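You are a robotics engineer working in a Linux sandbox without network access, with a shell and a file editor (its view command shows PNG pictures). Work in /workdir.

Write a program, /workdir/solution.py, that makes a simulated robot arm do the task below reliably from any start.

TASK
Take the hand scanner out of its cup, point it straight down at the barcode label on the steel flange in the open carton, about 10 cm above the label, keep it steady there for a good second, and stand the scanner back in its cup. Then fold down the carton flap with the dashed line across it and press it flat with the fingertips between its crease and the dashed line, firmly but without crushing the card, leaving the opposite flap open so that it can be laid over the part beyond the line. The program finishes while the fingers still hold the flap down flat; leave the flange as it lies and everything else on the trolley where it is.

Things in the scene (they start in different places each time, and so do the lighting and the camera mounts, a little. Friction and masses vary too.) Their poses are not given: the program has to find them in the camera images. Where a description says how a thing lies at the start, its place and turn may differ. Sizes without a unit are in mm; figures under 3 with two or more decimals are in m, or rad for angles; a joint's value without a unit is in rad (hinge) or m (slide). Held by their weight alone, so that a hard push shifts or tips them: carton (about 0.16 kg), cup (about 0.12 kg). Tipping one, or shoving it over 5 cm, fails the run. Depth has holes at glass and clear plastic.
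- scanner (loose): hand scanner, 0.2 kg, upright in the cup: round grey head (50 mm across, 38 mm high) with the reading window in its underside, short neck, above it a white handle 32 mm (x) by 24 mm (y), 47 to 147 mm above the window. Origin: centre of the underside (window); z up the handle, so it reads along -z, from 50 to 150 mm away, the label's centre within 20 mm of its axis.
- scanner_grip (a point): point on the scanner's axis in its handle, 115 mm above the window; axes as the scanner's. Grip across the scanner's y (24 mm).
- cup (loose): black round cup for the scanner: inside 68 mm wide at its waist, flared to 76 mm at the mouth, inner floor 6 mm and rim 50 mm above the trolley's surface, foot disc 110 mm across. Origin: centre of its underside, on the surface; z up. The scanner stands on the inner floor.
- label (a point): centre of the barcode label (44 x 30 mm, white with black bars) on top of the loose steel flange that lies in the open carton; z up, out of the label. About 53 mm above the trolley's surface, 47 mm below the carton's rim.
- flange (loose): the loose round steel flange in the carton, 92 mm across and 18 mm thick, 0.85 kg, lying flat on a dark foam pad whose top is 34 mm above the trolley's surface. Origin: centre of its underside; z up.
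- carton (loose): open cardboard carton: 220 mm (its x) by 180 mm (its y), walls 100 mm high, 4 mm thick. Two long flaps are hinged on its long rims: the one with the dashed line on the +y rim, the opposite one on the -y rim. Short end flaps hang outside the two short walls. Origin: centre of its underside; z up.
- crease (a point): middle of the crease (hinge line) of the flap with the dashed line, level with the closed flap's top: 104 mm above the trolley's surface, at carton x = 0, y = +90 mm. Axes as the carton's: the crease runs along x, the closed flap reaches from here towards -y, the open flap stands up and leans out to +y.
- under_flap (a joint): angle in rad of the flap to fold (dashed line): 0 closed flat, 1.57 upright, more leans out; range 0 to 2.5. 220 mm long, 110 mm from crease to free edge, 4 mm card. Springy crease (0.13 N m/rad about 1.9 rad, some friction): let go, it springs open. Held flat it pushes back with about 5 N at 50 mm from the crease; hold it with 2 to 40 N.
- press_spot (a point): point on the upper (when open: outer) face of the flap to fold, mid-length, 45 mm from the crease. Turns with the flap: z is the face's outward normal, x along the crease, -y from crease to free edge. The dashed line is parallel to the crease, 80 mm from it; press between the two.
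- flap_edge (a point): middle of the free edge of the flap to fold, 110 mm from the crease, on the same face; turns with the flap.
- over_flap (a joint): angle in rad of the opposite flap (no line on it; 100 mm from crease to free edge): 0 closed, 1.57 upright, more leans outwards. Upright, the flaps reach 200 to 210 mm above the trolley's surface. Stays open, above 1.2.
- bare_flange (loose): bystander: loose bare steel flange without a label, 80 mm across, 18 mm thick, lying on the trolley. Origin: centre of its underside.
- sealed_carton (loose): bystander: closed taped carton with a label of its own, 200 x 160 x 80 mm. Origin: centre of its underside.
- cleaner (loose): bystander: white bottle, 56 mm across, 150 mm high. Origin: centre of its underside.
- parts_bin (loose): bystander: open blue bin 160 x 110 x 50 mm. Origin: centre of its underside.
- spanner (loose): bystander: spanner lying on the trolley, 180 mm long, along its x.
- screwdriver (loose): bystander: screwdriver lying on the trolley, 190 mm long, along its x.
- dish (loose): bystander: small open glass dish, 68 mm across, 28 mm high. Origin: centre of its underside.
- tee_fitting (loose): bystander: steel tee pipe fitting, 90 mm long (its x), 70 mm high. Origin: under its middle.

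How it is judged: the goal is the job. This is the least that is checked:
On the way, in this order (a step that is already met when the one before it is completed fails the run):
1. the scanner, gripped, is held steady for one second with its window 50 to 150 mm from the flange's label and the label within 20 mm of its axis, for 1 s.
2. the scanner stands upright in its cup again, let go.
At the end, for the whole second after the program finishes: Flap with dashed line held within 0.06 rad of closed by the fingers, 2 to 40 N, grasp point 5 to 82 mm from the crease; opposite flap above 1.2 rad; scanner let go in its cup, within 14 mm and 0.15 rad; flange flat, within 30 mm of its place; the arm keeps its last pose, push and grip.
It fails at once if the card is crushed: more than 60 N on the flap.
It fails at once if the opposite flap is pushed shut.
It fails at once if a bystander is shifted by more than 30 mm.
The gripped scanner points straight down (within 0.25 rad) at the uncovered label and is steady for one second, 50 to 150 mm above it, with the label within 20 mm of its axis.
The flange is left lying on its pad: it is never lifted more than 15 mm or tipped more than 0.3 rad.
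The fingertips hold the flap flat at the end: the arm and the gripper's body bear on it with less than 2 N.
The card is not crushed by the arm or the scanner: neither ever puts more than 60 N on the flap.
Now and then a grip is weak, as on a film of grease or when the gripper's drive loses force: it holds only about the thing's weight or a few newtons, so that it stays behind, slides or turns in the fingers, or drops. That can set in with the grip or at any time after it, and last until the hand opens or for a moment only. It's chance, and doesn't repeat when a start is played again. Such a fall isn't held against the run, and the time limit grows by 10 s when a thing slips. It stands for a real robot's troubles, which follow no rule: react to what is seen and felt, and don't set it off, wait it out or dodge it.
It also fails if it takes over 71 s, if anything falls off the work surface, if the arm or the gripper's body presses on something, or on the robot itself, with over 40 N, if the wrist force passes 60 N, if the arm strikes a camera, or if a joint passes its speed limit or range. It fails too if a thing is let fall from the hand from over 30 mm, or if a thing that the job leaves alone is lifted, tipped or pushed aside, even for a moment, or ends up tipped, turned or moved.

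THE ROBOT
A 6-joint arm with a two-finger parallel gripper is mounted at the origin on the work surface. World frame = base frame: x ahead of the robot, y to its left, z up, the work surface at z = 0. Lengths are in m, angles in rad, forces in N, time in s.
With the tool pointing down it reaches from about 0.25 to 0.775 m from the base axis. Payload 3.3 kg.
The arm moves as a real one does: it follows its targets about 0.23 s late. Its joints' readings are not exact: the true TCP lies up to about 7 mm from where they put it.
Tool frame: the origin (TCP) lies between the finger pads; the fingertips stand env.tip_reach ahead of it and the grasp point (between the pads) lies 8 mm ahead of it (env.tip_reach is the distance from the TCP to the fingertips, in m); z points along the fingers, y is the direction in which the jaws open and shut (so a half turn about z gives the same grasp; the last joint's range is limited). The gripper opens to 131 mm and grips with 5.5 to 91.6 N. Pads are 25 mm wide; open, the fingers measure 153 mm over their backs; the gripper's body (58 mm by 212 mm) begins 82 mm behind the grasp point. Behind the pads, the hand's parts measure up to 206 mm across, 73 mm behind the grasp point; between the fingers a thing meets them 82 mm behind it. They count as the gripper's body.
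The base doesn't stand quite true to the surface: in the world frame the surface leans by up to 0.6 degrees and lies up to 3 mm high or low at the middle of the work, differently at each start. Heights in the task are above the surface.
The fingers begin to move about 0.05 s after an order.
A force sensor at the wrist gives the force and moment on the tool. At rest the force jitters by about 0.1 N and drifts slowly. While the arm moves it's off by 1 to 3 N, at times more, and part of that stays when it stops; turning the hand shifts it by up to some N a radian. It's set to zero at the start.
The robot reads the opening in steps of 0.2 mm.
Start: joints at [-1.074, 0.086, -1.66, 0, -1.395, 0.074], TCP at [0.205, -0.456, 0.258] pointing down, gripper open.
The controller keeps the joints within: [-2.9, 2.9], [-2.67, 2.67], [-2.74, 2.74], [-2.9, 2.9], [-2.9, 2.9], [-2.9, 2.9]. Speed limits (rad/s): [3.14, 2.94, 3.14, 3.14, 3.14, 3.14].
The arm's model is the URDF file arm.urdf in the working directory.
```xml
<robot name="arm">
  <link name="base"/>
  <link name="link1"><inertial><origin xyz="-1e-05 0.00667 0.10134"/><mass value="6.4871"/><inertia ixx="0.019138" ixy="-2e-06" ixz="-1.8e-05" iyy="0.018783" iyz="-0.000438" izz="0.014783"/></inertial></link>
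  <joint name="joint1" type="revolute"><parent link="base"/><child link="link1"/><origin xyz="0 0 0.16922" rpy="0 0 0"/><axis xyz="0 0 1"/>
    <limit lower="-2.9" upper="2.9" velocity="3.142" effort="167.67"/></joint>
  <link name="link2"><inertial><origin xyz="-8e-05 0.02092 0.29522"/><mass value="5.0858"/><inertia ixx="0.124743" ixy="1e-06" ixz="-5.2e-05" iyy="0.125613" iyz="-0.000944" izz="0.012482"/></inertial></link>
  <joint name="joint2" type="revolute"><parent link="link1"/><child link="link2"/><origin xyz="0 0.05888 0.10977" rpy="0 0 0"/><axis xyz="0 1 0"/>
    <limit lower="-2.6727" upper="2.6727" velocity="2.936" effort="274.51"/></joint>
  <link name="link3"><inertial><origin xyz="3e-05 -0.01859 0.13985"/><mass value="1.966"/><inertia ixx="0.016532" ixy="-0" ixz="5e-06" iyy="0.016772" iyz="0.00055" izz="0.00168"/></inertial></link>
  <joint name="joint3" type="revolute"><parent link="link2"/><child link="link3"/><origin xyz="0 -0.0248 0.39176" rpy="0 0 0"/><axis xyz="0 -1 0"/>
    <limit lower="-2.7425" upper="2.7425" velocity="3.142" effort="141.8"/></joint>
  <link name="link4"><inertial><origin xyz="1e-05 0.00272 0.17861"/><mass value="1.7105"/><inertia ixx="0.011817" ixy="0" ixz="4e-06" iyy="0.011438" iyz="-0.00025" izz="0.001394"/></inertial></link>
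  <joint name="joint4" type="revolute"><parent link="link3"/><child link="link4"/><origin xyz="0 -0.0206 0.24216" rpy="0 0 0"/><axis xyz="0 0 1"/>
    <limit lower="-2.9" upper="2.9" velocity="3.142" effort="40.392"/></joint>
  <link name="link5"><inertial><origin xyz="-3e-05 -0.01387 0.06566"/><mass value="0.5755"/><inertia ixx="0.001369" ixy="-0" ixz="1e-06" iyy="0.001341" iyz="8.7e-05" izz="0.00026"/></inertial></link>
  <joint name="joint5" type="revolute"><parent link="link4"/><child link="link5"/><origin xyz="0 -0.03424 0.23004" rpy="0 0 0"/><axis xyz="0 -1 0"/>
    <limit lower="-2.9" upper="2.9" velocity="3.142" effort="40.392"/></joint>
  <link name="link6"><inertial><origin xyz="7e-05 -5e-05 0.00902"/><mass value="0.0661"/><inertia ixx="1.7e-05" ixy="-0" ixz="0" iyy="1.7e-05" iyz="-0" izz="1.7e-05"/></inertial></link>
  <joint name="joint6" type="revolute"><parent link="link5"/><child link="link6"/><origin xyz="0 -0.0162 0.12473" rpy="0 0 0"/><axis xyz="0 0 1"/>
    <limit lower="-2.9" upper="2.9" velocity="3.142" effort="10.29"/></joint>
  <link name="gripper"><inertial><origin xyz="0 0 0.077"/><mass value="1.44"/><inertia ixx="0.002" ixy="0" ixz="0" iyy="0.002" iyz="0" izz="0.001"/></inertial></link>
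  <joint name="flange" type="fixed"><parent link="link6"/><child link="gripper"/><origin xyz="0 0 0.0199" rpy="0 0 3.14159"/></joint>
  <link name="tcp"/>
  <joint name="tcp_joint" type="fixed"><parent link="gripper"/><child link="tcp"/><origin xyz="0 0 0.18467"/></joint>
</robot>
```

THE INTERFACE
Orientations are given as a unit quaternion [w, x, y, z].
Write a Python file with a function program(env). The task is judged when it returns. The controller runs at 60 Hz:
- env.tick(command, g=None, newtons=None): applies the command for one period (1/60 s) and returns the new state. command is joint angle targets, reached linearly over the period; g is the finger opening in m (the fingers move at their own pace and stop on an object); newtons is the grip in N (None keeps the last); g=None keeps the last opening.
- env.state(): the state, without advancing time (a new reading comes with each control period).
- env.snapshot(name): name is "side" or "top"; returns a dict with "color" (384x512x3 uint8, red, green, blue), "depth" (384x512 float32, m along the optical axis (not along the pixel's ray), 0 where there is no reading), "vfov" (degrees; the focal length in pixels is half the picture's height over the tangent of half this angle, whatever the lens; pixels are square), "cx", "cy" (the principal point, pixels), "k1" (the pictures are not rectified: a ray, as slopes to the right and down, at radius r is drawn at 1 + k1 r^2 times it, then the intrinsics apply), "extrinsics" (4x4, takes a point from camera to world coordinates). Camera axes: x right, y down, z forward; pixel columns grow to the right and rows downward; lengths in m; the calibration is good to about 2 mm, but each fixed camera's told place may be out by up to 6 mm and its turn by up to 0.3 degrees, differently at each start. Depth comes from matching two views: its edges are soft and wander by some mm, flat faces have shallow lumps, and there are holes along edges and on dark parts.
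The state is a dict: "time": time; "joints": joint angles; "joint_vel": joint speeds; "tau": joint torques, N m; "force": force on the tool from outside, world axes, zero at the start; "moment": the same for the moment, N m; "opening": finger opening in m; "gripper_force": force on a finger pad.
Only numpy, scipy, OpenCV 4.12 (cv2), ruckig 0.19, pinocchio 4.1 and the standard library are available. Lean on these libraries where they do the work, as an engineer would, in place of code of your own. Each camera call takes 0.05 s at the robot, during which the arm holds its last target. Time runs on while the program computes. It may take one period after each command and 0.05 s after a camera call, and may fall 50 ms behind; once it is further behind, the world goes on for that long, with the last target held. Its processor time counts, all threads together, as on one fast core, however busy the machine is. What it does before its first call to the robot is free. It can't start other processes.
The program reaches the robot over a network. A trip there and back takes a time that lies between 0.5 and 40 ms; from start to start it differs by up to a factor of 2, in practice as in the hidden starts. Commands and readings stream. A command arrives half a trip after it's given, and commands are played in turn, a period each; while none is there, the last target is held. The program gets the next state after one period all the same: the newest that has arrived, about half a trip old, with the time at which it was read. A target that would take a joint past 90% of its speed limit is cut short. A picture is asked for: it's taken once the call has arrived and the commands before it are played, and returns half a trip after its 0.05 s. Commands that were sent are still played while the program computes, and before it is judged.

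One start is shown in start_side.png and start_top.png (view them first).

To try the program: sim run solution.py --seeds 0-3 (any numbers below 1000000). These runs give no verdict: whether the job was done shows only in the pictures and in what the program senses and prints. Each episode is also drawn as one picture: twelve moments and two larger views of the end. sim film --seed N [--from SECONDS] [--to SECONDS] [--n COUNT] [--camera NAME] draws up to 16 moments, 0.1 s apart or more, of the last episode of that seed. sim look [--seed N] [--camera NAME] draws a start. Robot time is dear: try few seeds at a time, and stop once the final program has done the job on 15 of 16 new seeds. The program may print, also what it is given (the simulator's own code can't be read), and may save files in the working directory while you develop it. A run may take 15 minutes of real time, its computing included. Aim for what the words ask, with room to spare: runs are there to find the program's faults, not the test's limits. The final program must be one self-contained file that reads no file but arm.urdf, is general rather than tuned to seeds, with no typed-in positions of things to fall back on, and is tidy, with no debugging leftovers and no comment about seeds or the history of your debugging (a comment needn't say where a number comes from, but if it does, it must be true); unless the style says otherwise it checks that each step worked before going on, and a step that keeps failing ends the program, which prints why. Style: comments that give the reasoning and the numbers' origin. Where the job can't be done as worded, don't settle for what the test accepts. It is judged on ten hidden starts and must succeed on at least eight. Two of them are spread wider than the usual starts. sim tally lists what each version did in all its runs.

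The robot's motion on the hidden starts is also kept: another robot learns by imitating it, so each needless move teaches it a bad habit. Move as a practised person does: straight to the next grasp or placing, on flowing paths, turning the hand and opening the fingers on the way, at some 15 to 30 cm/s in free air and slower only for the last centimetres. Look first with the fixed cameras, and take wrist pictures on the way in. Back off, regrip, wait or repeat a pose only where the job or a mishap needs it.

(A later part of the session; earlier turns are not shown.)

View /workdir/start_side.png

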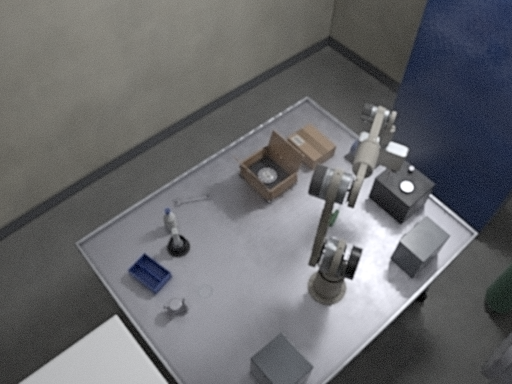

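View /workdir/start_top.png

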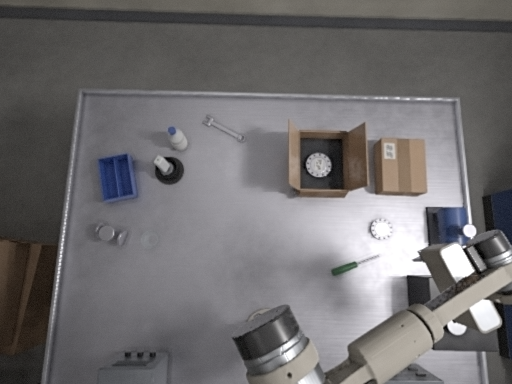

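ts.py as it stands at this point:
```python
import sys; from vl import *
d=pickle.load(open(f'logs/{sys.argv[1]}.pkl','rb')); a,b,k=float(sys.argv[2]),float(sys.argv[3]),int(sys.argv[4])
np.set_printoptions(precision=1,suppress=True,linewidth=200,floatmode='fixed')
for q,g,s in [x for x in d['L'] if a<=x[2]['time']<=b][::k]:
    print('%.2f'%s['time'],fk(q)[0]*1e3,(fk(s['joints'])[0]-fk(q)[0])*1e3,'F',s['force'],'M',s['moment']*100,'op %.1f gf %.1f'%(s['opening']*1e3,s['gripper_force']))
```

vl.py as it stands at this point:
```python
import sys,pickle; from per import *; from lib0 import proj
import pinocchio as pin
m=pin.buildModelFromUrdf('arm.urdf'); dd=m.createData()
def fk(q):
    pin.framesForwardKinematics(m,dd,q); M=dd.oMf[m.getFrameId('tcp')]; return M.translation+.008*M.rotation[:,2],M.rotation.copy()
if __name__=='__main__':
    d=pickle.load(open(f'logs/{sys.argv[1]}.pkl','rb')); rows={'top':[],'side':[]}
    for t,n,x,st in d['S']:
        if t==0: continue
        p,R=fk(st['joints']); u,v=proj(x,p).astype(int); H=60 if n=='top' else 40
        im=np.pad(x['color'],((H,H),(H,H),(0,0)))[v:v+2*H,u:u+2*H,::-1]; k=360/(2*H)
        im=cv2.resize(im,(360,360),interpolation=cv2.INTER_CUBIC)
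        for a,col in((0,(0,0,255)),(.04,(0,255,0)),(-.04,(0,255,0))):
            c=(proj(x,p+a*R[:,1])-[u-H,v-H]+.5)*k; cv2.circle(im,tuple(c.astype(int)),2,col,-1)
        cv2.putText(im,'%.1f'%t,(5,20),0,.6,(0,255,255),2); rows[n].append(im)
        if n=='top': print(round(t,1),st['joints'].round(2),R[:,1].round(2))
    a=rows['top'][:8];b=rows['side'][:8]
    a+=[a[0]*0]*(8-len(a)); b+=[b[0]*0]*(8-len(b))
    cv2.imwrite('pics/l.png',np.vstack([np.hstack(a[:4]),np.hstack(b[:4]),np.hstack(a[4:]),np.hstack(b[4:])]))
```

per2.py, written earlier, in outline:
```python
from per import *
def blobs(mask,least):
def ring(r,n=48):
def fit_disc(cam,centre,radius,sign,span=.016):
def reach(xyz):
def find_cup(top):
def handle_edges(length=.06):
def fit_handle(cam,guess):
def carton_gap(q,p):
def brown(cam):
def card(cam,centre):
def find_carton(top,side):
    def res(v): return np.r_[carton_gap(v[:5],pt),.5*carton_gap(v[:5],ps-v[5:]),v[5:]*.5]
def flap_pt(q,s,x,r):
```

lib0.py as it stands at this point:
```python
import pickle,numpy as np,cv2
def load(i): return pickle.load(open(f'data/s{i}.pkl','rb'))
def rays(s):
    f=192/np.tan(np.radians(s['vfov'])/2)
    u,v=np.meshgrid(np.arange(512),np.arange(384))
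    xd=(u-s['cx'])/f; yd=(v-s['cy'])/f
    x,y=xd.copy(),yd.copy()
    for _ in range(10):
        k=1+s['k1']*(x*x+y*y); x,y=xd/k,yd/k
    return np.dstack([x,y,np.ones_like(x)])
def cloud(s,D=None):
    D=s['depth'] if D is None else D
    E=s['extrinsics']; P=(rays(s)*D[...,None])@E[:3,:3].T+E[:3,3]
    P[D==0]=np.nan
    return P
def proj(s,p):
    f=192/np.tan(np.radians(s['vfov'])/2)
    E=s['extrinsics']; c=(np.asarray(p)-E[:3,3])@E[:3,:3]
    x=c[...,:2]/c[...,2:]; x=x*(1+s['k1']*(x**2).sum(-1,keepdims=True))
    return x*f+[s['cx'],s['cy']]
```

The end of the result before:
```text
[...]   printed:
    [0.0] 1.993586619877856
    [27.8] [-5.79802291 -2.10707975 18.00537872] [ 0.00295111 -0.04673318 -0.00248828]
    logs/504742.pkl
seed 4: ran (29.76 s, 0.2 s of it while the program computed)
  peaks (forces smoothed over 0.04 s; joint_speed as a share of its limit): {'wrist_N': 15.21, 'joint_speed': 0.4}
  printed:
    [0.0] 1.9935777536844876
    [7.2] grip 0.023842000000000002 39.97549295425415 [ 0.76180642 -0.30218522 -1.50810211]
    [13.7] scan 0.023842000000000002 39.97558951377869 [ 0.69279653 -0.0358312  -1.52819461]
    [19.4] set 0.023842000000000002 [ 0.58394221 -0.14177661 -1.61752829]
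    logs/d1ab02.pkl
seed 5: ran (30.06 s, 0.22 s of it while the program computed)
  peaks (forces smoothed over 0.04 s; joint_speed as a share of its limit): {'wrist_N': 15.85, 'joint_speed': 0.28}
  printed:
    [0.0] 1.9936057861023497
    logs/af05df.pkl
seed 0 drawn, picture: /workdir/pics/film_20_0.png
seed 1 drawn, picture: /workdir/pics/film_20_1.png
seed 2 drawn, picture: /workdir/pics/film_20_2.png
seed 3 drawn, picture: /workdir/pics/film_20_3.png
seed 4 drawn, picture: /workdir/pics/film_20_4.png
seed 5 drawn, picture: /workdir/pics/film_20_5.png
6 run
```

```bash
cd /workdir; python3 - <<'E'
import pickle,numpy as np
for h in '68fc1c 009113 1589ed 504742 d1ab02 af05df'.split():
    d=pickle.load(open(f'logs/{h}.pkl','rb'))
    print(h)
    for t,tag,_ in d['N']:
        if '[' in tag and 'start' not in tag: print('  ',round(t,1),tag)
E
python3 ts.py 009113 5.6 8.8 5; echo;  python3 ts.py 009113 22 27 6; python3 vl.py 504742
```

View /workdir/pics/l.png

```text
68fc1c
   7.7 grip 0.023842000000000002 39.795386735475944 [-0.59990729 -0.20766732  0.26005041]
   14.1 scan 0.023842000000000002 39.796183131911356 [-0.66584799  0.06218331 -1.98143942]
   19.8 set 0.023842000000000002 [-0.54310961  0.21603517 -1.84041767]
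   28.8 [-1.78950988 -0.66465896 16.43135127] [-0.01521654 -0.04428494  0.00297748]
009113
   7.4 grip 0.023842000000000002 39.91657018661499 [ 0.26221861  0.84673356 -1.23215805]
   13.5 scan 0.023842000000000002 39.91760730743408 [ 0.33162413  0.82872653 -1.98421315]
   18.8 set 0.023842000000000002 [ 0.40935001  0.8800898  -2.15865877]
   27.7 [-2.60537206 -3.83122562 14.68517824] [ 0.01445207 -0.04454028 -0.0013715 ]
1589ed
   7.4 grip 0.023842000000000002 39.932652711868286 [0.59153096 0.0495625  0.56648457]
   14.3 scan 0.023842000000000002 39.99980628490448 [-0.18975833  0.23264324 -2.19826783]
   20.4 set 0.023842000000000002 [-0.69156147 -0.92071751  4.92639835]
   30.3 [-5.11725778  0.51737756 17.90752668] [-0.01322227 -0.04492071 -0.00022116]
504742
   7.1 grip 0.023842000000000002 39.99684691429138 [-0.42094369  0.01128526 -1.62768225]
   13.2 scan 0.023842000000000002 39.99638557434082 [-0.33179503 -0.09041696 -1.89828347]
   18.5 set 0.023842000000000002 [-0.04448415 -0.26612844 -1.74167831]
   27.8 [-5.79802291 -2.10707975 18.00537872] [ 0.00295111 -0.04673318 -0.00248828]
d1ab02
   7.2 grip 0.023842000000000002 39.97549295425415 [ 0.76180642 -0.30218522 -1.50810211]
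   13.7 scan 0.023842000000000002 39.97558951377869 [ 0.69279653 -0.0358312  -1.52819461]
   19.4 set 0.023842000000000002 [ 0.58394221 -0.14177661 -1.61752829]
   28.3 [-2.89370249 -2.00160939 14.70003716] [-0.01369703 -0.04477824  0.00345982]
af05df
   7.2 grip 0.023842000000000002 39.991920590400696 [-0.01618983 -0.79337083 -1.65413863]
   13.7 scan 0.023842000000000002 39.99184548854828 [-0.16264067 -0.7646     -1.62664416]
   19.3 set 0.023842000000000002 [-0.20570963 -0.68549044 -1.43946669]
   28.6 [-4.13291655 -2.64923596 15.18795594] [-0.00711675 -0.0462823  -0.0003584 ]
5.61 [587.6 286.7 128.0] [-0.1  0.0 21.5] F [ 0.2  1.3 -0.1] M [ 1.1 -0.2  0.9] op 70.1 gf 0.0
5.69 [587.6 286.7 119.9] [-0.0  0.0 21.5] F [ 0.1  0.8 -0.3] M [-0.8  0.4  0.9] op 70.1 gf 0.0
5.78 [587.6 286.7 114.0] [ 0.0  0.0 19.2] F [ 0.3  1.3 -0.2] M [ 0.4 -0.3  1.9] op 70.1 gf 0.0
5.86 [587.6 286.7 111.5] [-0.1  0.0 13.8] F [ 0.4  0.7 -0.1] M [ 0.2 -1.0  1.6] op 70.1 gf 0.0
5.94 [587.6 286.7 111.1] [-0.3 -0.1  7.7] F [ 0.1  0.9 -0.7] M [ 0.0 -0.5  2.3] op 70.1 gf 0.0
6.03 [587.6 286.7 111.1] [-0.4 -0.1  3.5] F [ 0.3  0.7 -0.5] M [0.3 0.2 1.4] op 70.1 gf 0.0
6.11 [587.6 286.7 111.1] [-0.2 -0.1  1.6] F [ 0.3  1.2 -0.2] M [0.8 0.6 0.7] op 70.1 gf 0.0
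6.19 [587.6 286.7 111.1] [0.1 0.1 1.1] F [ 0.3  1.1 -0.0] M [0.0 0.0 0.4] op 70.1 gf 0.0
6.28 [587.6 286.7 111.1] [0.2 0.1 0.8] F [0.2 0.9 0.2] M [1.0 1.8 1.2] op 70.1 gf 0.0
6.46 [587.6 286.7 111.1] [0.1 0.1 0.4] F [0.1 0.9 0.0] M [ 1.1 -1.0  1.1] op 70.1 gf 0.0
6.54 [587.6 286.7 111.1] [0.1 0.1 0.2] F [0.2 1.0 0.0] M [0.7 0.0 1.1] op 65.0 gf 0.0
6.62 [587.6 286.7 111.1] [0.0 0.1 0.1] F [0.3 1.1 0.1] M [0.5 0.7 2.1] op 48.4 gf 0.0
6.71 [587.6 286.7 111.1] [0.0 0.0 0.1] F [ 0.9 -0.5  1.2] M [-23.9  -9.7   0.2] op 29.3 gf 0.4
6.79 [587.6 286.7 111.1] [-0.1  0.1 -0.1] F [ 0.2  1.6 -2.5] M [8.6 3.2 1.8] op 23.8 gf 39.9
6.88 [587.6 286.7 111.1] [-0.2 -0.0 -0.4] F [ 0.5  0.8 -2.2] M [-2.1  1.5  0.9] op 23.8 gf 39.9
6.96 [587.6 286.7 111.1] [-0.3 -0.0 -0.4] F [ 0.3  1.0 -1.3] M [-0.1  0.5  2.4] op 23.8 gf 39.9
7.04 [587.6 286.7 111.1] [-0.3 -0.0 -0.4] F [ 0.3  0.9 -1.3] M [-1.0  0.8  1.1] op 23.8 gf 39.9
7.12 [587.6 286.7 111.1] [-0.3 -0.0 -0.4] F [ 0.4  0.9 -1.2] M [-0.6  1.1  1.3] op 23.8 gf 39.9
7.21 [587.6 286.7 111.1] [-0.3 -0.0 -0.4] F [ 0.3  0.8 -1.2] M [-0.3  0.3  1.9] op 23.8 gf 39.9
7.29 [587.6 286.7 111.1] [-0.3 -0.0 -0.4] F [ 0.4  0.9 -1.3] M [-0.8  1.9  1.9] op 23.8 gf 39.9
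7.38 [587.6 286.7 111.1] [-0.3 -0.0 -0.4] F [ 0.3  1.0 -1.3] M [0.2 1.8 1.6] op 23.8 gf 39.9
7.46 [587.6 286.7 111.1] [-0.3 -0.0 -0.4] F [ 0.4  0.8 -1.2] M [-0.5  0.5  1.7] op 23.8 gf 39.9
7.54 [587.6 286.7 111.5] [-0.3 -0.0 -0.9] F [ 0.3  0.9 -1.3] M [0.2 0.6 1.7] op 23.8 gf 39.9
7.62 [587.6 286.7 114.1] [-0.3 -0.0 -3.5] F [ 0.4  1.0 -1.3] M [-0.3  1.0  3.0] op 23.8 gf 39.9
7.71 [587.6 286.7 121.2] [ -0.3  -0.0 -10.6] F [ 0.4  0.9 -1.3] M [-0.2  1.0  1.6] op 23.8 gf 39.9
7.79 [587.6 286.7 133.6] [ -0.4  -0.1 -23.0] F [ 1.2  1.3 -1.4] M [ 11.2 -17.6   2.0] op 23.8 gf 39.9
7.88 [587.6 286.7 149.4] [ -2.4  -1.2 -36.4] F [-0.2  0.8 -4.5] M [-2.8  6.3  1.1] op 23.8 gf 39.9
7.96 [587.6 286.7 166.0] [ -2.6  -1.3 -43.3] F [ 0.7  1.5 -3.2] M [0.4 2.9 1.1] op 23.8 gf 39.9
8.04 [587.6 286.7 182.4] [ -1.1  -0.5 -44.1] F [-0.5  1.4 -3.4] M [ 1.4 -1.2  1.2] op 23.8 gf 39.9
8.12 [587.6 286.7 196.5] [  0.1   0.2 -41.2] F [ 1.1  1.0 -2.1] M [ 2.1 -1.0  0.9] op 23.8 gf 39.9
8.21 [587.6 286.7 205.8] [  0.4   0.4 -34.6] F [ 0.4  1.9 -2.9] M [1.3 1.6 2.0] op 23.8 gf 39.9
8.29 [587.6 286.7 210.0] [  0.6   0.5 -24.5] F [-0.6  1.3 -0.8] M [0.9 0.9 1.0] op 23.8 gf 39.9
8.38 [587.6 286.7 211.0] [  0.7   0.6 -14.3] F [ 0.3  0.8 -0.1] M [1.0 0.3 2.0] op 23.8 gf 39.9
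8.46 [587.6 286.7 211.1] [ 0.7  0.5 -7.2] F [ 0.5  1.0 -1.6] M [0.5 0.9 2.5] op 23.8 gf 39.9
8.54 [587.6 286.7 211.1] [ 0.3  0.3 -3.7] F [ 0.1  1.2 -2.0] M [-0.3  1.6  1.1] op 23.8 gf 39.9
8.62 [587.6 286.7 211.1] [-0.1  0.1 -2.3] F [ 0.4  1.1 -2.2] M [0.4 1.7 1.8] op 23.8 gf 39.9
8.71 [587.6 286.7 211.1] [-0.3 -0.0 -1.7] F [ 0.2  0.8 -2.3] M [0.7 1.4 0.9] op 23.8 gf 39.9
8.79 [587.6 286.7 211.1] [-0.3 -0.0 -1.2] F [ 0.4  1.0 -2.3] M [0.8 1.5 1.1] op 23.8 gf 39.9

22.01 [584.3  84.2 179.2] [0.0 0.3 0.3] F [-0.0  0.1 -0.1] M [ 0.2 -0.3 -0.8] op 0.5 gf 0.0
22.22 [584.4  83.9 179.1] [-0.1  0.3  0.1] F [-0.0  0.1  0.1] M [ 0.1  0.0 -0.7] op 0.5 gf 0.0
22.32 [585.2  81.5 178.8] [-0.9  2.7  0.4] F [0.1 0.0 0.1] M [ 1.3  0.9 -0.4] op 0.5 gf 0.0
22.42 [587.2  75.4 178.1] [-2.7  8.1  0.9] F [-0.0  0.3  0.1] M [2.5 1.8 0.2] op 0.5 gf 0.0
22.52 [589.6  67.8 177.3] [-4.8 12.7  0.9] F [-0.2  0.1  0.5] M [3.2 1.0 0.3] op 0.5 gf 0.0
22.62 [592.1  60.2 176.4] [-6.7 14.8  0.0] F [0.0 0.1 0.2] M [ 1.8  1.6 -0.5] op 0.5 gf 0.0
22.72 [594.6  52.7 175.5] [-7.2 15.6 -0.2] F [-0.2 -0.6  0.0] M [ 1.3  2.2 -0.0] op 0.5 gf 0.0
22.82 [597.0  45.1 174.6] [-6.4 16.1  0.7] F [0.2 0.1 0.3] M [ 0.2 -0.6  0.2] op 0.5 gf 0.0
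22.92 [599.5  37.6 173.6] [-5.8 16.3  1.5] F [0.1 1.2 1.2] M [15.8  6.6  0.4] op 0.5 gf 0.5
23.02 [601.9  30.0 172.5] [-5.6 16.5  2.1] F [-0.2  1.3  1.1] M [14.2  5.8 -0.7] op 0.5 gf 0.5
23.12 [604.3  22.7 170.5] [-5.4 16.5  3.2] F [-1.1  2.1  1.1] M [36.8 13.8 -0.2] op 0.5 gf 0.9
23.22 [606.6  15.6 167.5] [-5.1 16.1  5.1] F [0.1 1.6 2.8] M [33.3 16.7 -0.7] op 0.5 gf 1.1
23.32 [608.7   9.0 163.5] [-4.7 15.4  7.2] F [-1.1  1.6  3.8] M [28.4 15.0 -0.7] op 0.5 gf 1.2
23.42 [610.7   3.0 158.6] [-4.3 14.3  9.2] F [-0.6  1.7  4.1] M [23.2  9.8  0.2] op 0.5 gf 1.4
23.52 [612.4  -2.4 153.0] [-3.8 13.0 11.1] F [0.1 0.7 4.3] M [13.6  5.4 -0.5] op 0.5 gf 1.5
23.62 [613.9  -7.0 146.6] [-3.3 11.5 12.8] F [0.2 0.1 5.4] M [ 1.6 -3.9 -0.8] op 0.5 gf 1.7
23.72 [615.1 -10.8 139.7] [-2.6  9.5 14.6] F [-1.1 -1.0  5.3] M [-19.6  11.4  -1.3] op 0.5 gf 1.8
23.82 [616.1 -13.6 132.3] [-1.6  7.4 16.6] F [-2.9 -1.6  4.6] M [-20.5  68.5  -4.5] op 0.5 gf 1.9
23.92 [616.6 -15.4 125.7] [ 0.2  5.3 17.2] F [-2.5 -1.5  5.3] M [-31.2  54.9  -4.1] op 0.5 gf 2.1
24.02 [616.9 -16.1 122.7] [ 1.1  2.7 13.2] F [-0.8 -2.5  5.5] M [-77.0  19.6  -3.3] op 0.5 gf 2.3
24.12 [616.9 -16.2 122.4] [1.8 0.5 7.6] F [-0.3 -3.4  5.4] M [-83.6   4.3  -1.7] op 0.5 gf 2.3
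24.22 [616.9 -16.2 122.4] [ 2.1 -0.6  4.1] F [-0.2 -2.6  5.3] M [-70.3   0.7  -0.4] op 0.5 gf 2.3
24.32 [616.9 -16.2 122.4] [ 2.1 -0.9  2.4] F [ 1.3 -3.8  5.3] M [-84.6 -26.3   1.2] op 0.5 gf 2.3
24.42 [616.9 -16.2 122.4] [ 2.2 -1.0  1.9] F [ 0.9 -3.3  5.3] M [-83.9 -20.6   0.4] op 0.5 gf 2.3
24.52 [616.9 -16.2 122.3] [ 2.2 -1.0  1.9] F [ 0.8 -3.2  5.2] M [-83.5 -16.5   0.9] op 0.5 gf 2.3
24.62 [616.9 -16.2 121.7] [ 2.2 -1.1  2.4] F [ 0.7 -3.3  5.2] M [-83.8 -14.3   0.4] op 0.5 gf 2.3
24.72 [616.9 -16.2 121.1] [ 2.2 -1.1  2.7] F [ 0.7 -3.4  5.4] M [-88.4 -13.5   1.0] op 0.5 gf 2.3
24.82 [616.9 -16.2 120.5] [ 2.2 -1.1  2.9] F [ 0.7 -3.2  5.3] M [-79.7 -15.8   0.4] op 0.5 gf 2.3
24.92 [616.9 -16.2 119.9] [ 2.2 -1.1  2.9] F [ 0.7 -2.8  5.2] M [-73.6 -16.9   0.3] op 0.5 gf 2.3
25.02 [616.9 -16.2 119.3] [ 2.3 -1.1  3.0] F [ 0.9 -3.0  5.2] M [-72.4 -17.3   0.8] op 0.5 gf 2.3
25.12 [616.9 -16.2 118.7] [ 2.3 -1.1  3.0] F [ 1.1 -3.1  5.4] M [-75.9 -19.9   1.8] op 0.5 gf 2.4
25.22 [616.9 -16.2 118.1] [ 2.3 -1.1  3.0] F [ 1.1 -3.1  5.4] M [-79.0 -20.2   1.3] op 0.5 gf 2.4
25.32 [616.9 -16.2 117.5] [ 2.3 -1.1  3.0] F [ 1.2 -3.2  5.4] M [-80.6 -20.0   1.7] op 0.5 gf 2.4
25.42 [616.9 -16.2 116.9] [ 2.3 -1.1  3.0] F [ 0.9 -3.2  5.4] M [-83.5 -20.9   1.7] op 0.5 gf 2.4
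25.52 [616.9 -16.2 116.3] [ 2.3 -1.1  3.0] F [ 1.0 -3.3  5.0] M [-84.7 -20.9   1.2] op 0.5 gf 2.4
25.62 [616.9 -16.2 115.7] [ 2.3 -1.1  3.0] F [ 1.2 -3.3  5.2] M [-84.5 -20.6   2.0] op 0.5 gf 2.4
25.72 [616.9 -16.2 115.1] [ 2.3 -1.1  3.0] F [ 1.2 -3.5  5.1] M [-85.8 -20.3   0.8] op 0.5 gf 2.5
25.82 [616.9 -16.2 114.5] [ 2.3 -1.1  3.0] F [ 1.0 -3.3  5.3] M [-84.5 -22.2   0.8] op 0.5 gf 2.5
25.92 [616.9 -16.2 113.9] [ 2.3 -1.1  3.0] F [ 1.2 -3.4  5.3] M [-83.5 -21.7   1.6] op 0.5 gf 2.5
26.02 [616.9 -16.2 113.3] [ 2.4 -1.1  3.0] F [ 1.3 -3.6  5.6] M [-81.6 -20.9   1.2] op 0.5 gf 2.6
26.12 [616.9 -16.2 112.7] [ 2.4 -1.1  3.1] F [ 1.1 -4.0  6.3] M [-88.1 -16.0   0.2] op 0.5 gf 3.2
26.22 [616.9 -16.2 112.4] [ 2.4 -1.1  3.3] F [-0.6 -3.9 11.1] M [-87.2  19.8  -0.6] op 0.5 gf 5.5
26.32 [616.9 -16.2 112.4] [ 2.4 -1.1  3.2] F [-1.4 -3.8 13.2] M [-85.2  38.9  -0.5] op 0.5 gf 6.6
26.42 [616.9 -16.2 112.4] [ 2.4 -1.1  3.2] F [-2.2 -3.8 14.5] M [-83.6  54.0  -0.8] op 0.5 gf 7.2
26.52 [616.9 -16.2 112.4] [ 2.4 -1.1  3.2] F [-2.3 -3.7 14.6] M [-84.5  60.6  -0.4] op 0.5 gf 7.3
26.62 [616.9 -16.2 112.4] [ 2.4 -1.1  3.2] F [-2.5 -3.8 14.6] M [-82.8  62.7   1.1] op 0.5 gf 7.3
26.72 [616.9 -16.2 112.4] [ 2.4 -1.1  3.2] F [-2.6 -3.7 14.6] M [-83.6  63.8  -0.3] op 0.5 gf 7.3
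26.82 [616.9 -16.2 112.4] [ 2.4 -1.1  3.2] F [-2.6 -3.8 14.6] M [-83.9  64.8  -0.5] op 0.5 gf 7.3
26.92 [616.9 -16.2 112.4] [ 2.4 -1.1  3.2] F [-2.6 -3.8 14.7] M [-83.3  65.3   0.3] op 0.5 gf 7.3
4.4 [ 0.31  0.49 -1.28  0.   -1.37 -0.33] [ 0.6 -0.8  0. ]
6.0 [ 0.31  0.55 -1.37  0.   -1.22 -0.33] [ 0.6 -0.8  0. ]
8.5 [ 0.31  0.48 -1.25 -0.   -1.41 -0.33] [ 0.6 -0.8  0. ]
11.9 [-0.22  0.16 -1.56 -0.   -1.42 -0.87] [ 0.6 -0.8  0. ]
16.7 [ 0.31  0.5  -1.31  0.   -1.33 -0.33] [ 0.6 -0.8  0. ]
21.8 [ 0.1   0.07 -1.83  0.   -1.24 -1.53] [ 1.    0.06 -0.  ]
27.8 [-0.15  0.19 -1.85 -0.   -1.1  -1.78] [ 1.    0.06 -0.  ]
```

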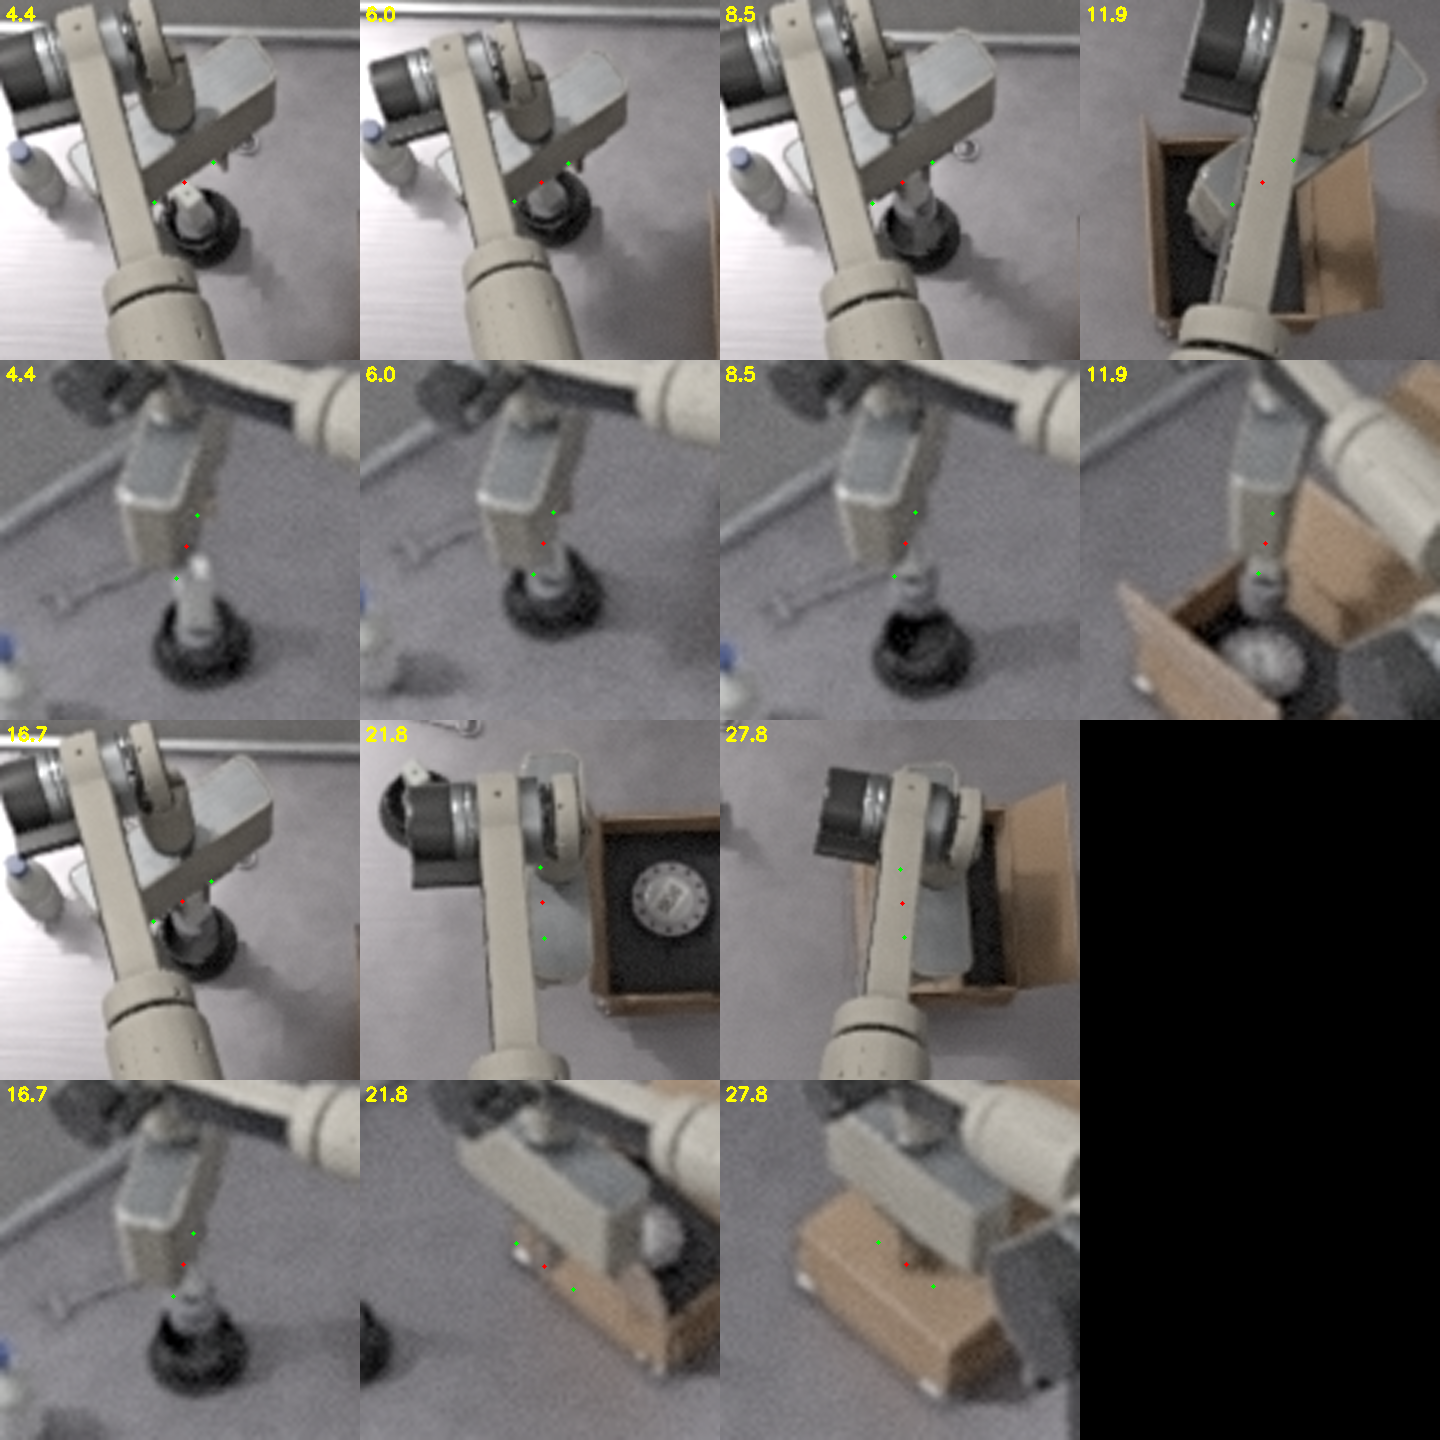

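```bash
cd /workdir; cat > v5.py <<'E'
from per2 import *
from lib0 import load
for i in range(12):
    e=FakeEnv(load(i)); t=Camera(e,'top',3); s=Camera(e,'side',3)
    q,sh,costs,med=find_carton(t,s); out=[]
    for sg in(1,-1):
        r,x=np.meshgrid(np.arange(.05,.095,.001),np.arange(-.095,.095,.001),indexing='ij')
        P=flap_pt(q,sg,x,r)
        n=np.cross(P[-1,0]-P[0,0],P[0,-1]-P[0,0]); v=t.eye-P[20,95]; face=abs(n@v)/np.linalg.norm(n)/np.linalg.norm(v)
        g=np.log(t.sample(t.grey,P)+5)
        dk=np.minimum(g[:-16],g[16:])-g[8:-8]
        sc=np.percentile(dk,85,axis=1)
        d2=np.maximum(dk,0).mean(1)
        out.append('face %.2f dash %.3f %.3f at %d'%(face,sc.max(),d2.max(),58+sc.argmax()))
    print(i,out)
E
python3 v5.py; python3 - <<'E'
import pickle,numpy as np
for h in '68fc1c 009113 1589ed 504742 d1ab02 af05df'.split():
    d=pickle.load(open(f'/workdir/logs/{h}.pkl','rb'))
    a=[(s['time'],s['gripper_force'],s['opening']) for q,g,s in d['L'] if g==0 and 8<s['time']<18]
    a=np.array(a); print(h,a.min(0),a.max(0))
E
python3 ts.py 1589ed 18.8 21 6
```

```text
0 ['face 0.62 dash 0.100 0.056 at 73', 'face 0.48 dash 0.006 0.002 at 62']
1 ['face 0.06 dash -0.006 0.001 at 58', 'face 0.55 dash 0.007 0.002 at 76']
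2 ['face 0.49 dash 0.072 0.029 at 72', 'face 0.71 dash 0.008 0.003 at 77']
3 ['face 0.21 dash -0.019 0.000 at 86', 'face 0.66 dash 0.007 0.003 at 76']
4 ['face 0.55 dash 0.104 0.048 at 73', 'face 0.72 dash 0.018 0.008 at 82']
5 ['face 0.33 dash 0.056 0.021 at 68', 'face 0.50 dash 0.008 0.003 at 69']
6 ['face 0.03 dash -0.004 0.001 at 59', 'face 0.43 dash 0.033 0.013 at 76']
7 ['face 0.56 dash 0.082 0.035 at 70', 'face 0.67 dash 0.007 0.003 at 78']
8 ['face 0.22 dash 0.010 0.004 at 59', 'face 0.62 dash 0.023 0.009 at 80']
9 ['face 0.19 dash -0.001 0.002 at 58', 'face 0.69 dash 0.007 0.003 at 72']
10 ['face 0.16 dash 0.006 0.003 at 59', 'face 0.64 dash 0.013 0.006 at 76']
11 ['face 0.46 dash 0.058 0.021 at 70', 'face 0.52 dash 0.093 0.036 at 77']
68fc1c [8.01670000e+00 3.97921619e+01 2.38420000e-02] [1.79917000e+01 3.97985233e+01 2.38420000e-02]
009113 [8.00830000e+00 3.99151111e+01 2.38420000e-02] [1.79917000e+01 3.99200678e+01 2.38420000e-02]
1589ed [ 8.0167     19.33057845  0.023842  ] [1.79833000e+01 4.00028765e+01 2.38420000e-02]
504742 [8.01670000e+00 3.99955505e+01 2.38420000e-02] [1.79833000e+01 3.99975801e+01 2.38420000e-02]
d1ab02 [8.01670000e+00 3.99745095e+01 2.38420000e-02] [1.79833000e+01 3.99764854e+01 2.38420000e-02]
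af05df [8.00830000e+00 3.99910855e+01 2.38420000e-02] [1.79917000e+01 3.99927503e+01 2.38420000e-02]
18.81 [517.5 293.0 172.2] [0.1 0.1 0.5] F [-0.1  0.4 -2.1] M [ 0.0 -1.1  0.1] op 23.8 gf 40.0
18.91 [517.5 293.0 169.9] [0.0 0.1 2.7] F [-0.0  0.3 -2.2] M [ 0.1 -0.2 -0.3] op 23.8 gf 40.0
19.01 [517.5 293.0 164.8] [0.1 0.2 7.1] F [-0.2  0.5 -2.1] M [-0.0 -0.7 -0.0] op 23.8 gf 40.0
19.11 [517.5 293.0 158.8] [ 0.2  0.2 10.7] F [ 0.2  0.2 -1.6] M [ 1.1 -1.9 -1.1] op 23.8 gf 40.0
19.21 [517.5 293.0 152.8] [ 0.1  0.2 12.2] F [-0.2  0.3 -1.8] M [ 1.2 -1.4  0.2] op 23.8 gf 40.0
19.31 [517.5 293.0 146.8] [-0.1  0.0 12.6] F [ 0.1  0.1 -2.2] M [-0.0 -0.8  0.7] op 23.8 gf 40.0
19.41 [517.5 293.0 140.8] [-0.1 -0.0 12.8] F [-0.2  0.3 -2.9] M [ 0.2 -1.1  0.1] op 23.8 gf 40.0
19.51 [517.5 293.0 134.8] [-0.1  0.0 12.9] F [ 0.1 -0.1 -2.6] M [ 0.5 -2.2  0.3] op 23.8 gf 40.0
19.61 [517.5 293.0 128.8] [-0.1  0.0 13.0] F [-0.1 -0.3 -2.3] M [ 0.5 -1.2  0.8] op 23.8 gf 40.0
19.71 [517.5 293.0 122.8] [-0.0  0.1 13.1] F [-0.2 -0.2 -2.1] M [ 0.7 -1.5 -0.0] op 23.8 gf 40.0
19.81 [517.5 293.0 117.5] [-0.0  0.1 12.5] F [ 0.0  0.3 -2.1] M [ 1.8 -1.6  0.5] op 23.8 gf 40.0
19.91 [517.5 293.0 114.8] [-0.1  0.0  9.2] F [-0.7  0.4 -2.7] M [ 1.2 -1.3  0.3] op 23.8 gf 40.0
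20.01 [517.5 293.0 114.5] [-0.2 -0.1  4.7] F [-0.3 -0.3 -2.6] M [ 1.3 -0.9 -0.7] op 23.8 gf 40.0
20.11 [517.5 293.0 114.5] [-0.3 -0.1  1.8] F [-0.2  0.3 -2.7] M [ 2.1 -2.0  0.1] op 23.8 gf 40.0
20.21 [517.5 293.0 114.5] [0.0 0.1 1.1] F [-0.3 -0.5  2.5] M [-27.8  16.2   2.6] op 23.8 gf 40.0
20.31 [517.5 293.0 114.5] [0.1 0.1 1.0] F [-0.8 -1.0  2.2] M [-36.2  31.0   1.7] op 23.8 gf 40.0
20.41 [517.5 293.0 114.5] [0.2 0.2 1.0] F [-0.7 -1.1  5.2] M [-42.0  36.1   2.5] op 23.8 gf 40.0
20.51 [517.5 293.0 114.5] [0.4 0.4 0.6] F [-0.3  0.5 -0.4] M [ 2.7 -0.3 -0.1] op 31.7 gf 0.0
20.61 [517.5 293.0 114.5] [ 0.1  0.2 -0.0] F [-0.1  0.4 -0.1] M [-0.7  1.0  0.2] op 52.4 gf 0.0
20.71 [517.5 293.0 114.5] [ 0.1  0.1 -0.2] F [-0.0  0.3 -0.1] M [ 0.2 -0.1 -0.5] op 59.1 gf 0.0
20.81 [517.5 293.0 114.5] [ 0.1  0.1 -0.2] F [-0.2  0.2 -0.0] M [-0.5  1.1  0.3] op 59.9 gf 0.0
20.91 [517.5 293.0 114.5] [ 0.1  0.1 -0.2] F [-0.2  0.2 -0.0] M [ 0.1  0.7 -0.2] op 60.1 gf 0.0
```

```bash
cd /workdir; python3 - <<'E'
import pickle,numpy as np
d=pickle.load(open(f'/workdir/logs/1589ed.pkl','rb'))
print([(round(s['time'],2),round(s['gripper_force'],1)) for q,g,s in d['L'] if g==0 and 7<s['time']<20 and s['gripper_force']<39.5])
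E
python3 ts.py 1589ed 7.4 9.0 2; python3 vl.py 1589ed
```

View /workdir/pics/l.png

```text
[(8.12, 31.8), (8.13, 24.3), (8.15, 21.3), (8.17, 20.0), (8.18, 19.3)]
7.40 [517.5 293.0 112.5] [ 0.0  0.1 -0.1] F [ 0.6 -0.0  0.6] M [-5.4 -9.7  0.6] op 23.8 gf 39.9
7.43 [517.5 293.0 112.6] [-0.0  0.0 -0.2] F [0.6 0.0 0.6] M [-5.9 -9.8 -0.7] op 23.8 gf 39.9
7.47 [517.5 293.0 112.9] [ 0.0  0.0 -0.5] F [0.6 0.1 0.6] M [ -6.0 -11.3   1.3] op 23.8 gf 39.9
7.50 [517.5 293.0 113.5] [ 0.0  0.1 -1.2] F [0.6 0.0 0.6] M [ -6.6 -10.7   0.5] op 23.8 gf 39.9
7.53 [517.5 293.0 114.7] [-0.0  0.0 -2.3] F [ 0.7 -0.0  0.6] M [ -5.8 -10.4   0.0] op 23.8 gf 39.9
7.57 [517.5 293.0 116.5] [-0.0  0.1 -4.1] F [0.6 0.1 0.6] M [ -5.4 -10.6   0.3] op 23.8 gf 39.9
7.60 [517.5 293.0 119.2] [ 0.0  0.0 -6.8] F [0.6 0.1 0.6] M [ -4.4 -12.0   1.1] op 23.8 gf 39.9
7.63 [517.5 293.0 122.6] [  0.0   0.1 -10.2] F [0.6 0.0 0.5] M [ -5.9 -10.0   1.1] op 23.8 gf 39.9
7.67 [517.5 293.0 127.0] [  0.0   0.0 -14.7] F [0.6 0.1 0.6] M [ -5.7 -10.7   0.8] op 23.8 gf 39.9
7.70 [517.5 293.0 132.2] [ -0.1  -0.0 -19.8] F [1.8 1.1 0.6] M [ 15.3 -32.1   0.6] op 23.8 gf 39.9
7.73 [517.5 293.0 138.0] [ -0.9  -0.5 -25.6] F [ 0.3  0.5 -4.0] M [ 5.1 -7.8 -0.1] op 23.8 gf 39.9
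7.77 [517.5 293.0 144.3] [ -2.0  -1.2 -31.3] F [-1.0  0.4 -4.2] M [-0.5  1.6  0.5] op 23.8 gf 39.9
7.80 [517.5 293.0 150.8] [ -2.9  -1.8 -36.1] F [-1.1 -0.1 -3.9] M [-3.7  3.5 -0.4] op 23.8 gf 39.9
7.83 [517.5 293.0 157.5] [ -3.2  -2.1 -39.7] F [-1.1 -1.4 -4.5] M [-5.3  4.2  0.2] op 23.8 gf 39.9
7.87 [517.5 293.0 164.1] [ -3.1  -1.9 -42.1] F [-1.6 -0.2 -4.0] M [-0.0  2.4  0.4] op 23.8 gf 39.9
7.90 [517.5 293.0 170.8] [ -2.5  -1.6 -43.5] F [-1.5 -0.9 -3.3] M [ 1.4 -0.3 -0.7] op 23.8 gf 39.9
7.93 [517.5 293.0 177.4] [ -1.9  -1.2 -44.0] F [-0.8 -0.1 -3.3] M [ 0.9 -2.7  0.8] op 23.8 gf 39.9
7.97 [517.5 293.0 183.8] [ -1.2  -0.7 -43.9] F [-0.2 -0.3 -2.2] M [ 3.5 -4.5 -0.3] op 23.8 gf 39.9
8.00 [517.5 293.0 189.9] [ -0.6  -0.4 -43.2] F [-0.0  0.6 -1.2] M [ 4.6 -5.9  0.9] op 23.8 gf 39.9
8.03 [517.5 293.0 195.4] [ -0.3  -0.1 -42.2] F [-0.3  0.8 -1.8] M [ 2.9 -4.6  1.0] op 23.8 gf 39.9
8.07 [517.5 293.0 200.2] [ -0.1   0.0 -40.5] F [-0.7  0.8 -1.1] M [ 0.9 -5.0 -0.1] op 23.8 gf 39.9
8.10 [517.5 293.0 204.2] [  0.1   0.1 -38.1] F [ 0.9  0.1 -0.5] M [ 1.4 -2.3 -0.1] op 23.8 gf 39.9
8.13 [517.5 293.0 207.2] [  0.1   0.1 -35.0] F [ 0.5 -0.6 -1.4] M [-7.5 -4.6 -0.6] op 23.8 gf 24.3
8.17 [517.5 293.0 209.5] [  0.2   0.2 -31.3] F [ 0.2 -0.9 -1.4] M [-5.1 -0.4 -0.5] op 23.8 gf 20.0
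8.20 [517.5 293.0 210.9] [  0.3   0.3 -27.1] F [ 0.5  0.8 -1.6] M [14.3 -8.4 -0.3] op 23.8 gf 40.0
8.23 [517.5 293.0 211.8] [  0.4   0.3 -22.8] F [ 0.1  0.3 -1.5] M [ 2.5 -7.2  0.0] op 23.8 gf 40.0
8.27 [517.5 293.0 212.2] [  0.5   0.4 -18.5] F [-0.3  0.2 -1.8] M [-0.0 -4.1  0.4] op 23.8 gf 40.0
8.30 [517.5 293.0 212.4] [  0.5   0.4 -14.7] F [-0.3  0.8 -1.2] M [ 2.6 -1.2 -0.3] op 23.8 gf 40.0
8.33 [517.5 293.0 212.5] [  0.5   0.4 -11.3] F [ 0.1  0.4 -1.0] M [1.4 0.2 1.3] op 23.8 gf 40.0
8.37 [517.5 293.0 212.5] [ 0.5  0.4 -8.6] F [-0.2  0.2 -1.3] M [ 1.8 -1.6 -0.7] op 23.8 gf 40.0
8.40 [517.5 293.0 212.5] [ 0.5  0.4 -6.4] F [ 0.4  0.4 -1.5] M [-0.1 -1.5 -0.8] op 23.8 gf 40.0
8.43 [517.5 293.0 212.5] [ 0.4  0.3 -4.9] F [ 0.4 -0.0 -1.8] M [1.1 0.0 0.8] op 23.8 gf 40.0
8.47 [517.5 293.0 212.5] [ 0.2  0.2 -3.8] F [ 0.7 -0.2 -1.8] M [ 0.5 -1.4  0.9] op 23.8 gf 40.0
8.50 [517.5 293.0 212.5] [ 0.1  0.1 -3.1] F [ 0.2 -0.1 -2.1] M [ 0.9 -0.6  0.3] op 23.8 gf 40.0
8.53 [517.5 293.0 212.5] [-0.0  0.0 -2.6] F [ 0.2  0.3 -2.0] M [0.9 0.1 0.7] op 23.8 gf 40.0
8.57 [517.5 293.0 212.5] [-0.2 -0.0 -2.2] F [ 0.0  0.1 -2.4] M [ 0.7 -1.5  0.2] op 23.8 gf 40.0
8.60 [517.5 293.0 212.5] [-0.2 -0.1 -1.9] F [ 0.1  0.1 -2.6] M [ 0.9 -0.6  1.7] op 23.8 gf 40.0
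8.63 [517.5 293.0 212.5] [-0.3 -0.1 -1.7] F [-0.0 -0.0 -2.5] M [ 0.6 -1.0 -0.1] op 23.8 gf 40.0
8.67 [517.5 293.0 212.5] [-0.3 -0.1 -1.5] F [ 0.0  0.2 -2.4] M [ 0.9 -1.0  0.6] op 23.8 gf 40.0
8.70 [517.5 293.0 212.5] [-0.3 -0.1 -1.3] F [ 0.0  0.1 -2.4] M [ 1.2 -1.6 -0.5] op 23.8 gf 40.0
8.73 [517.5 293.0 212.5] [-0.2 -0.1 -1.1] F [ 0.2  0.1 -2.7] M [ 2.5 -0.7 -0.8] op 23.8 gf 40.0
8.88 [517.5 293.0 212.5] [-0.1 -0.0 -0.5] F [ 0.1  0.1 -2.4] M [ 1.4 -1.2 -0.2] op 23.8 gf 40.0
8.91 [517.5 293.0 212.5] [-0.1 -0.0 -0.4] F [-0.0  0.2 -2.3] M [ 2.1 -1.7  1.1] op 23.8 gf 40.0
8.94 [517.5 293.0 212.7] [-0.1 -0.0 -0.6] F [ 0.0  0.2 -2.4] M [ 1.4 -2.2  0.1] op 23.8 gf 40.0
8.97 [517.5 293.0 213.2] [-0.1  0.0 -0.9] F [ 0.1  0.1 -2.4] M [ 2.5 -1.5  0.5] op 23.8 gf 40.0
4.6 [ 0.58  0.35 -1.47  0.   -1.32  0.27] [ 0.31 -0.95 -0.  ]
6.3 [ 0.58  0.42 -1.56  0.   -1.16  0.27] [ 0.31 -0.95 -0.  ]
8.8 [ 0.58  0.34 -1.44 -0.   -1.36  0.27] [ 0.31 -0.95  0.  ]
13.0 [-0.4   0.22 -1.5  -0.   -1.43 -0.71] [ 0.31 -0.95  0.  ]
18.6 [ 0.58  0.37 -1.49  0.   -1.28  0.27] [ 0.31 -0.95 -0.  ]
24.3 [-0.02  0.19 -1.69  0.   -1.25 -1.3 ] [ 0.96 -0.28  0.  ]
30.3 [-0.3   0.24 -1.79  0.   -1.11 -1.59] [ 0.96 -0.28  0.  ]
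```

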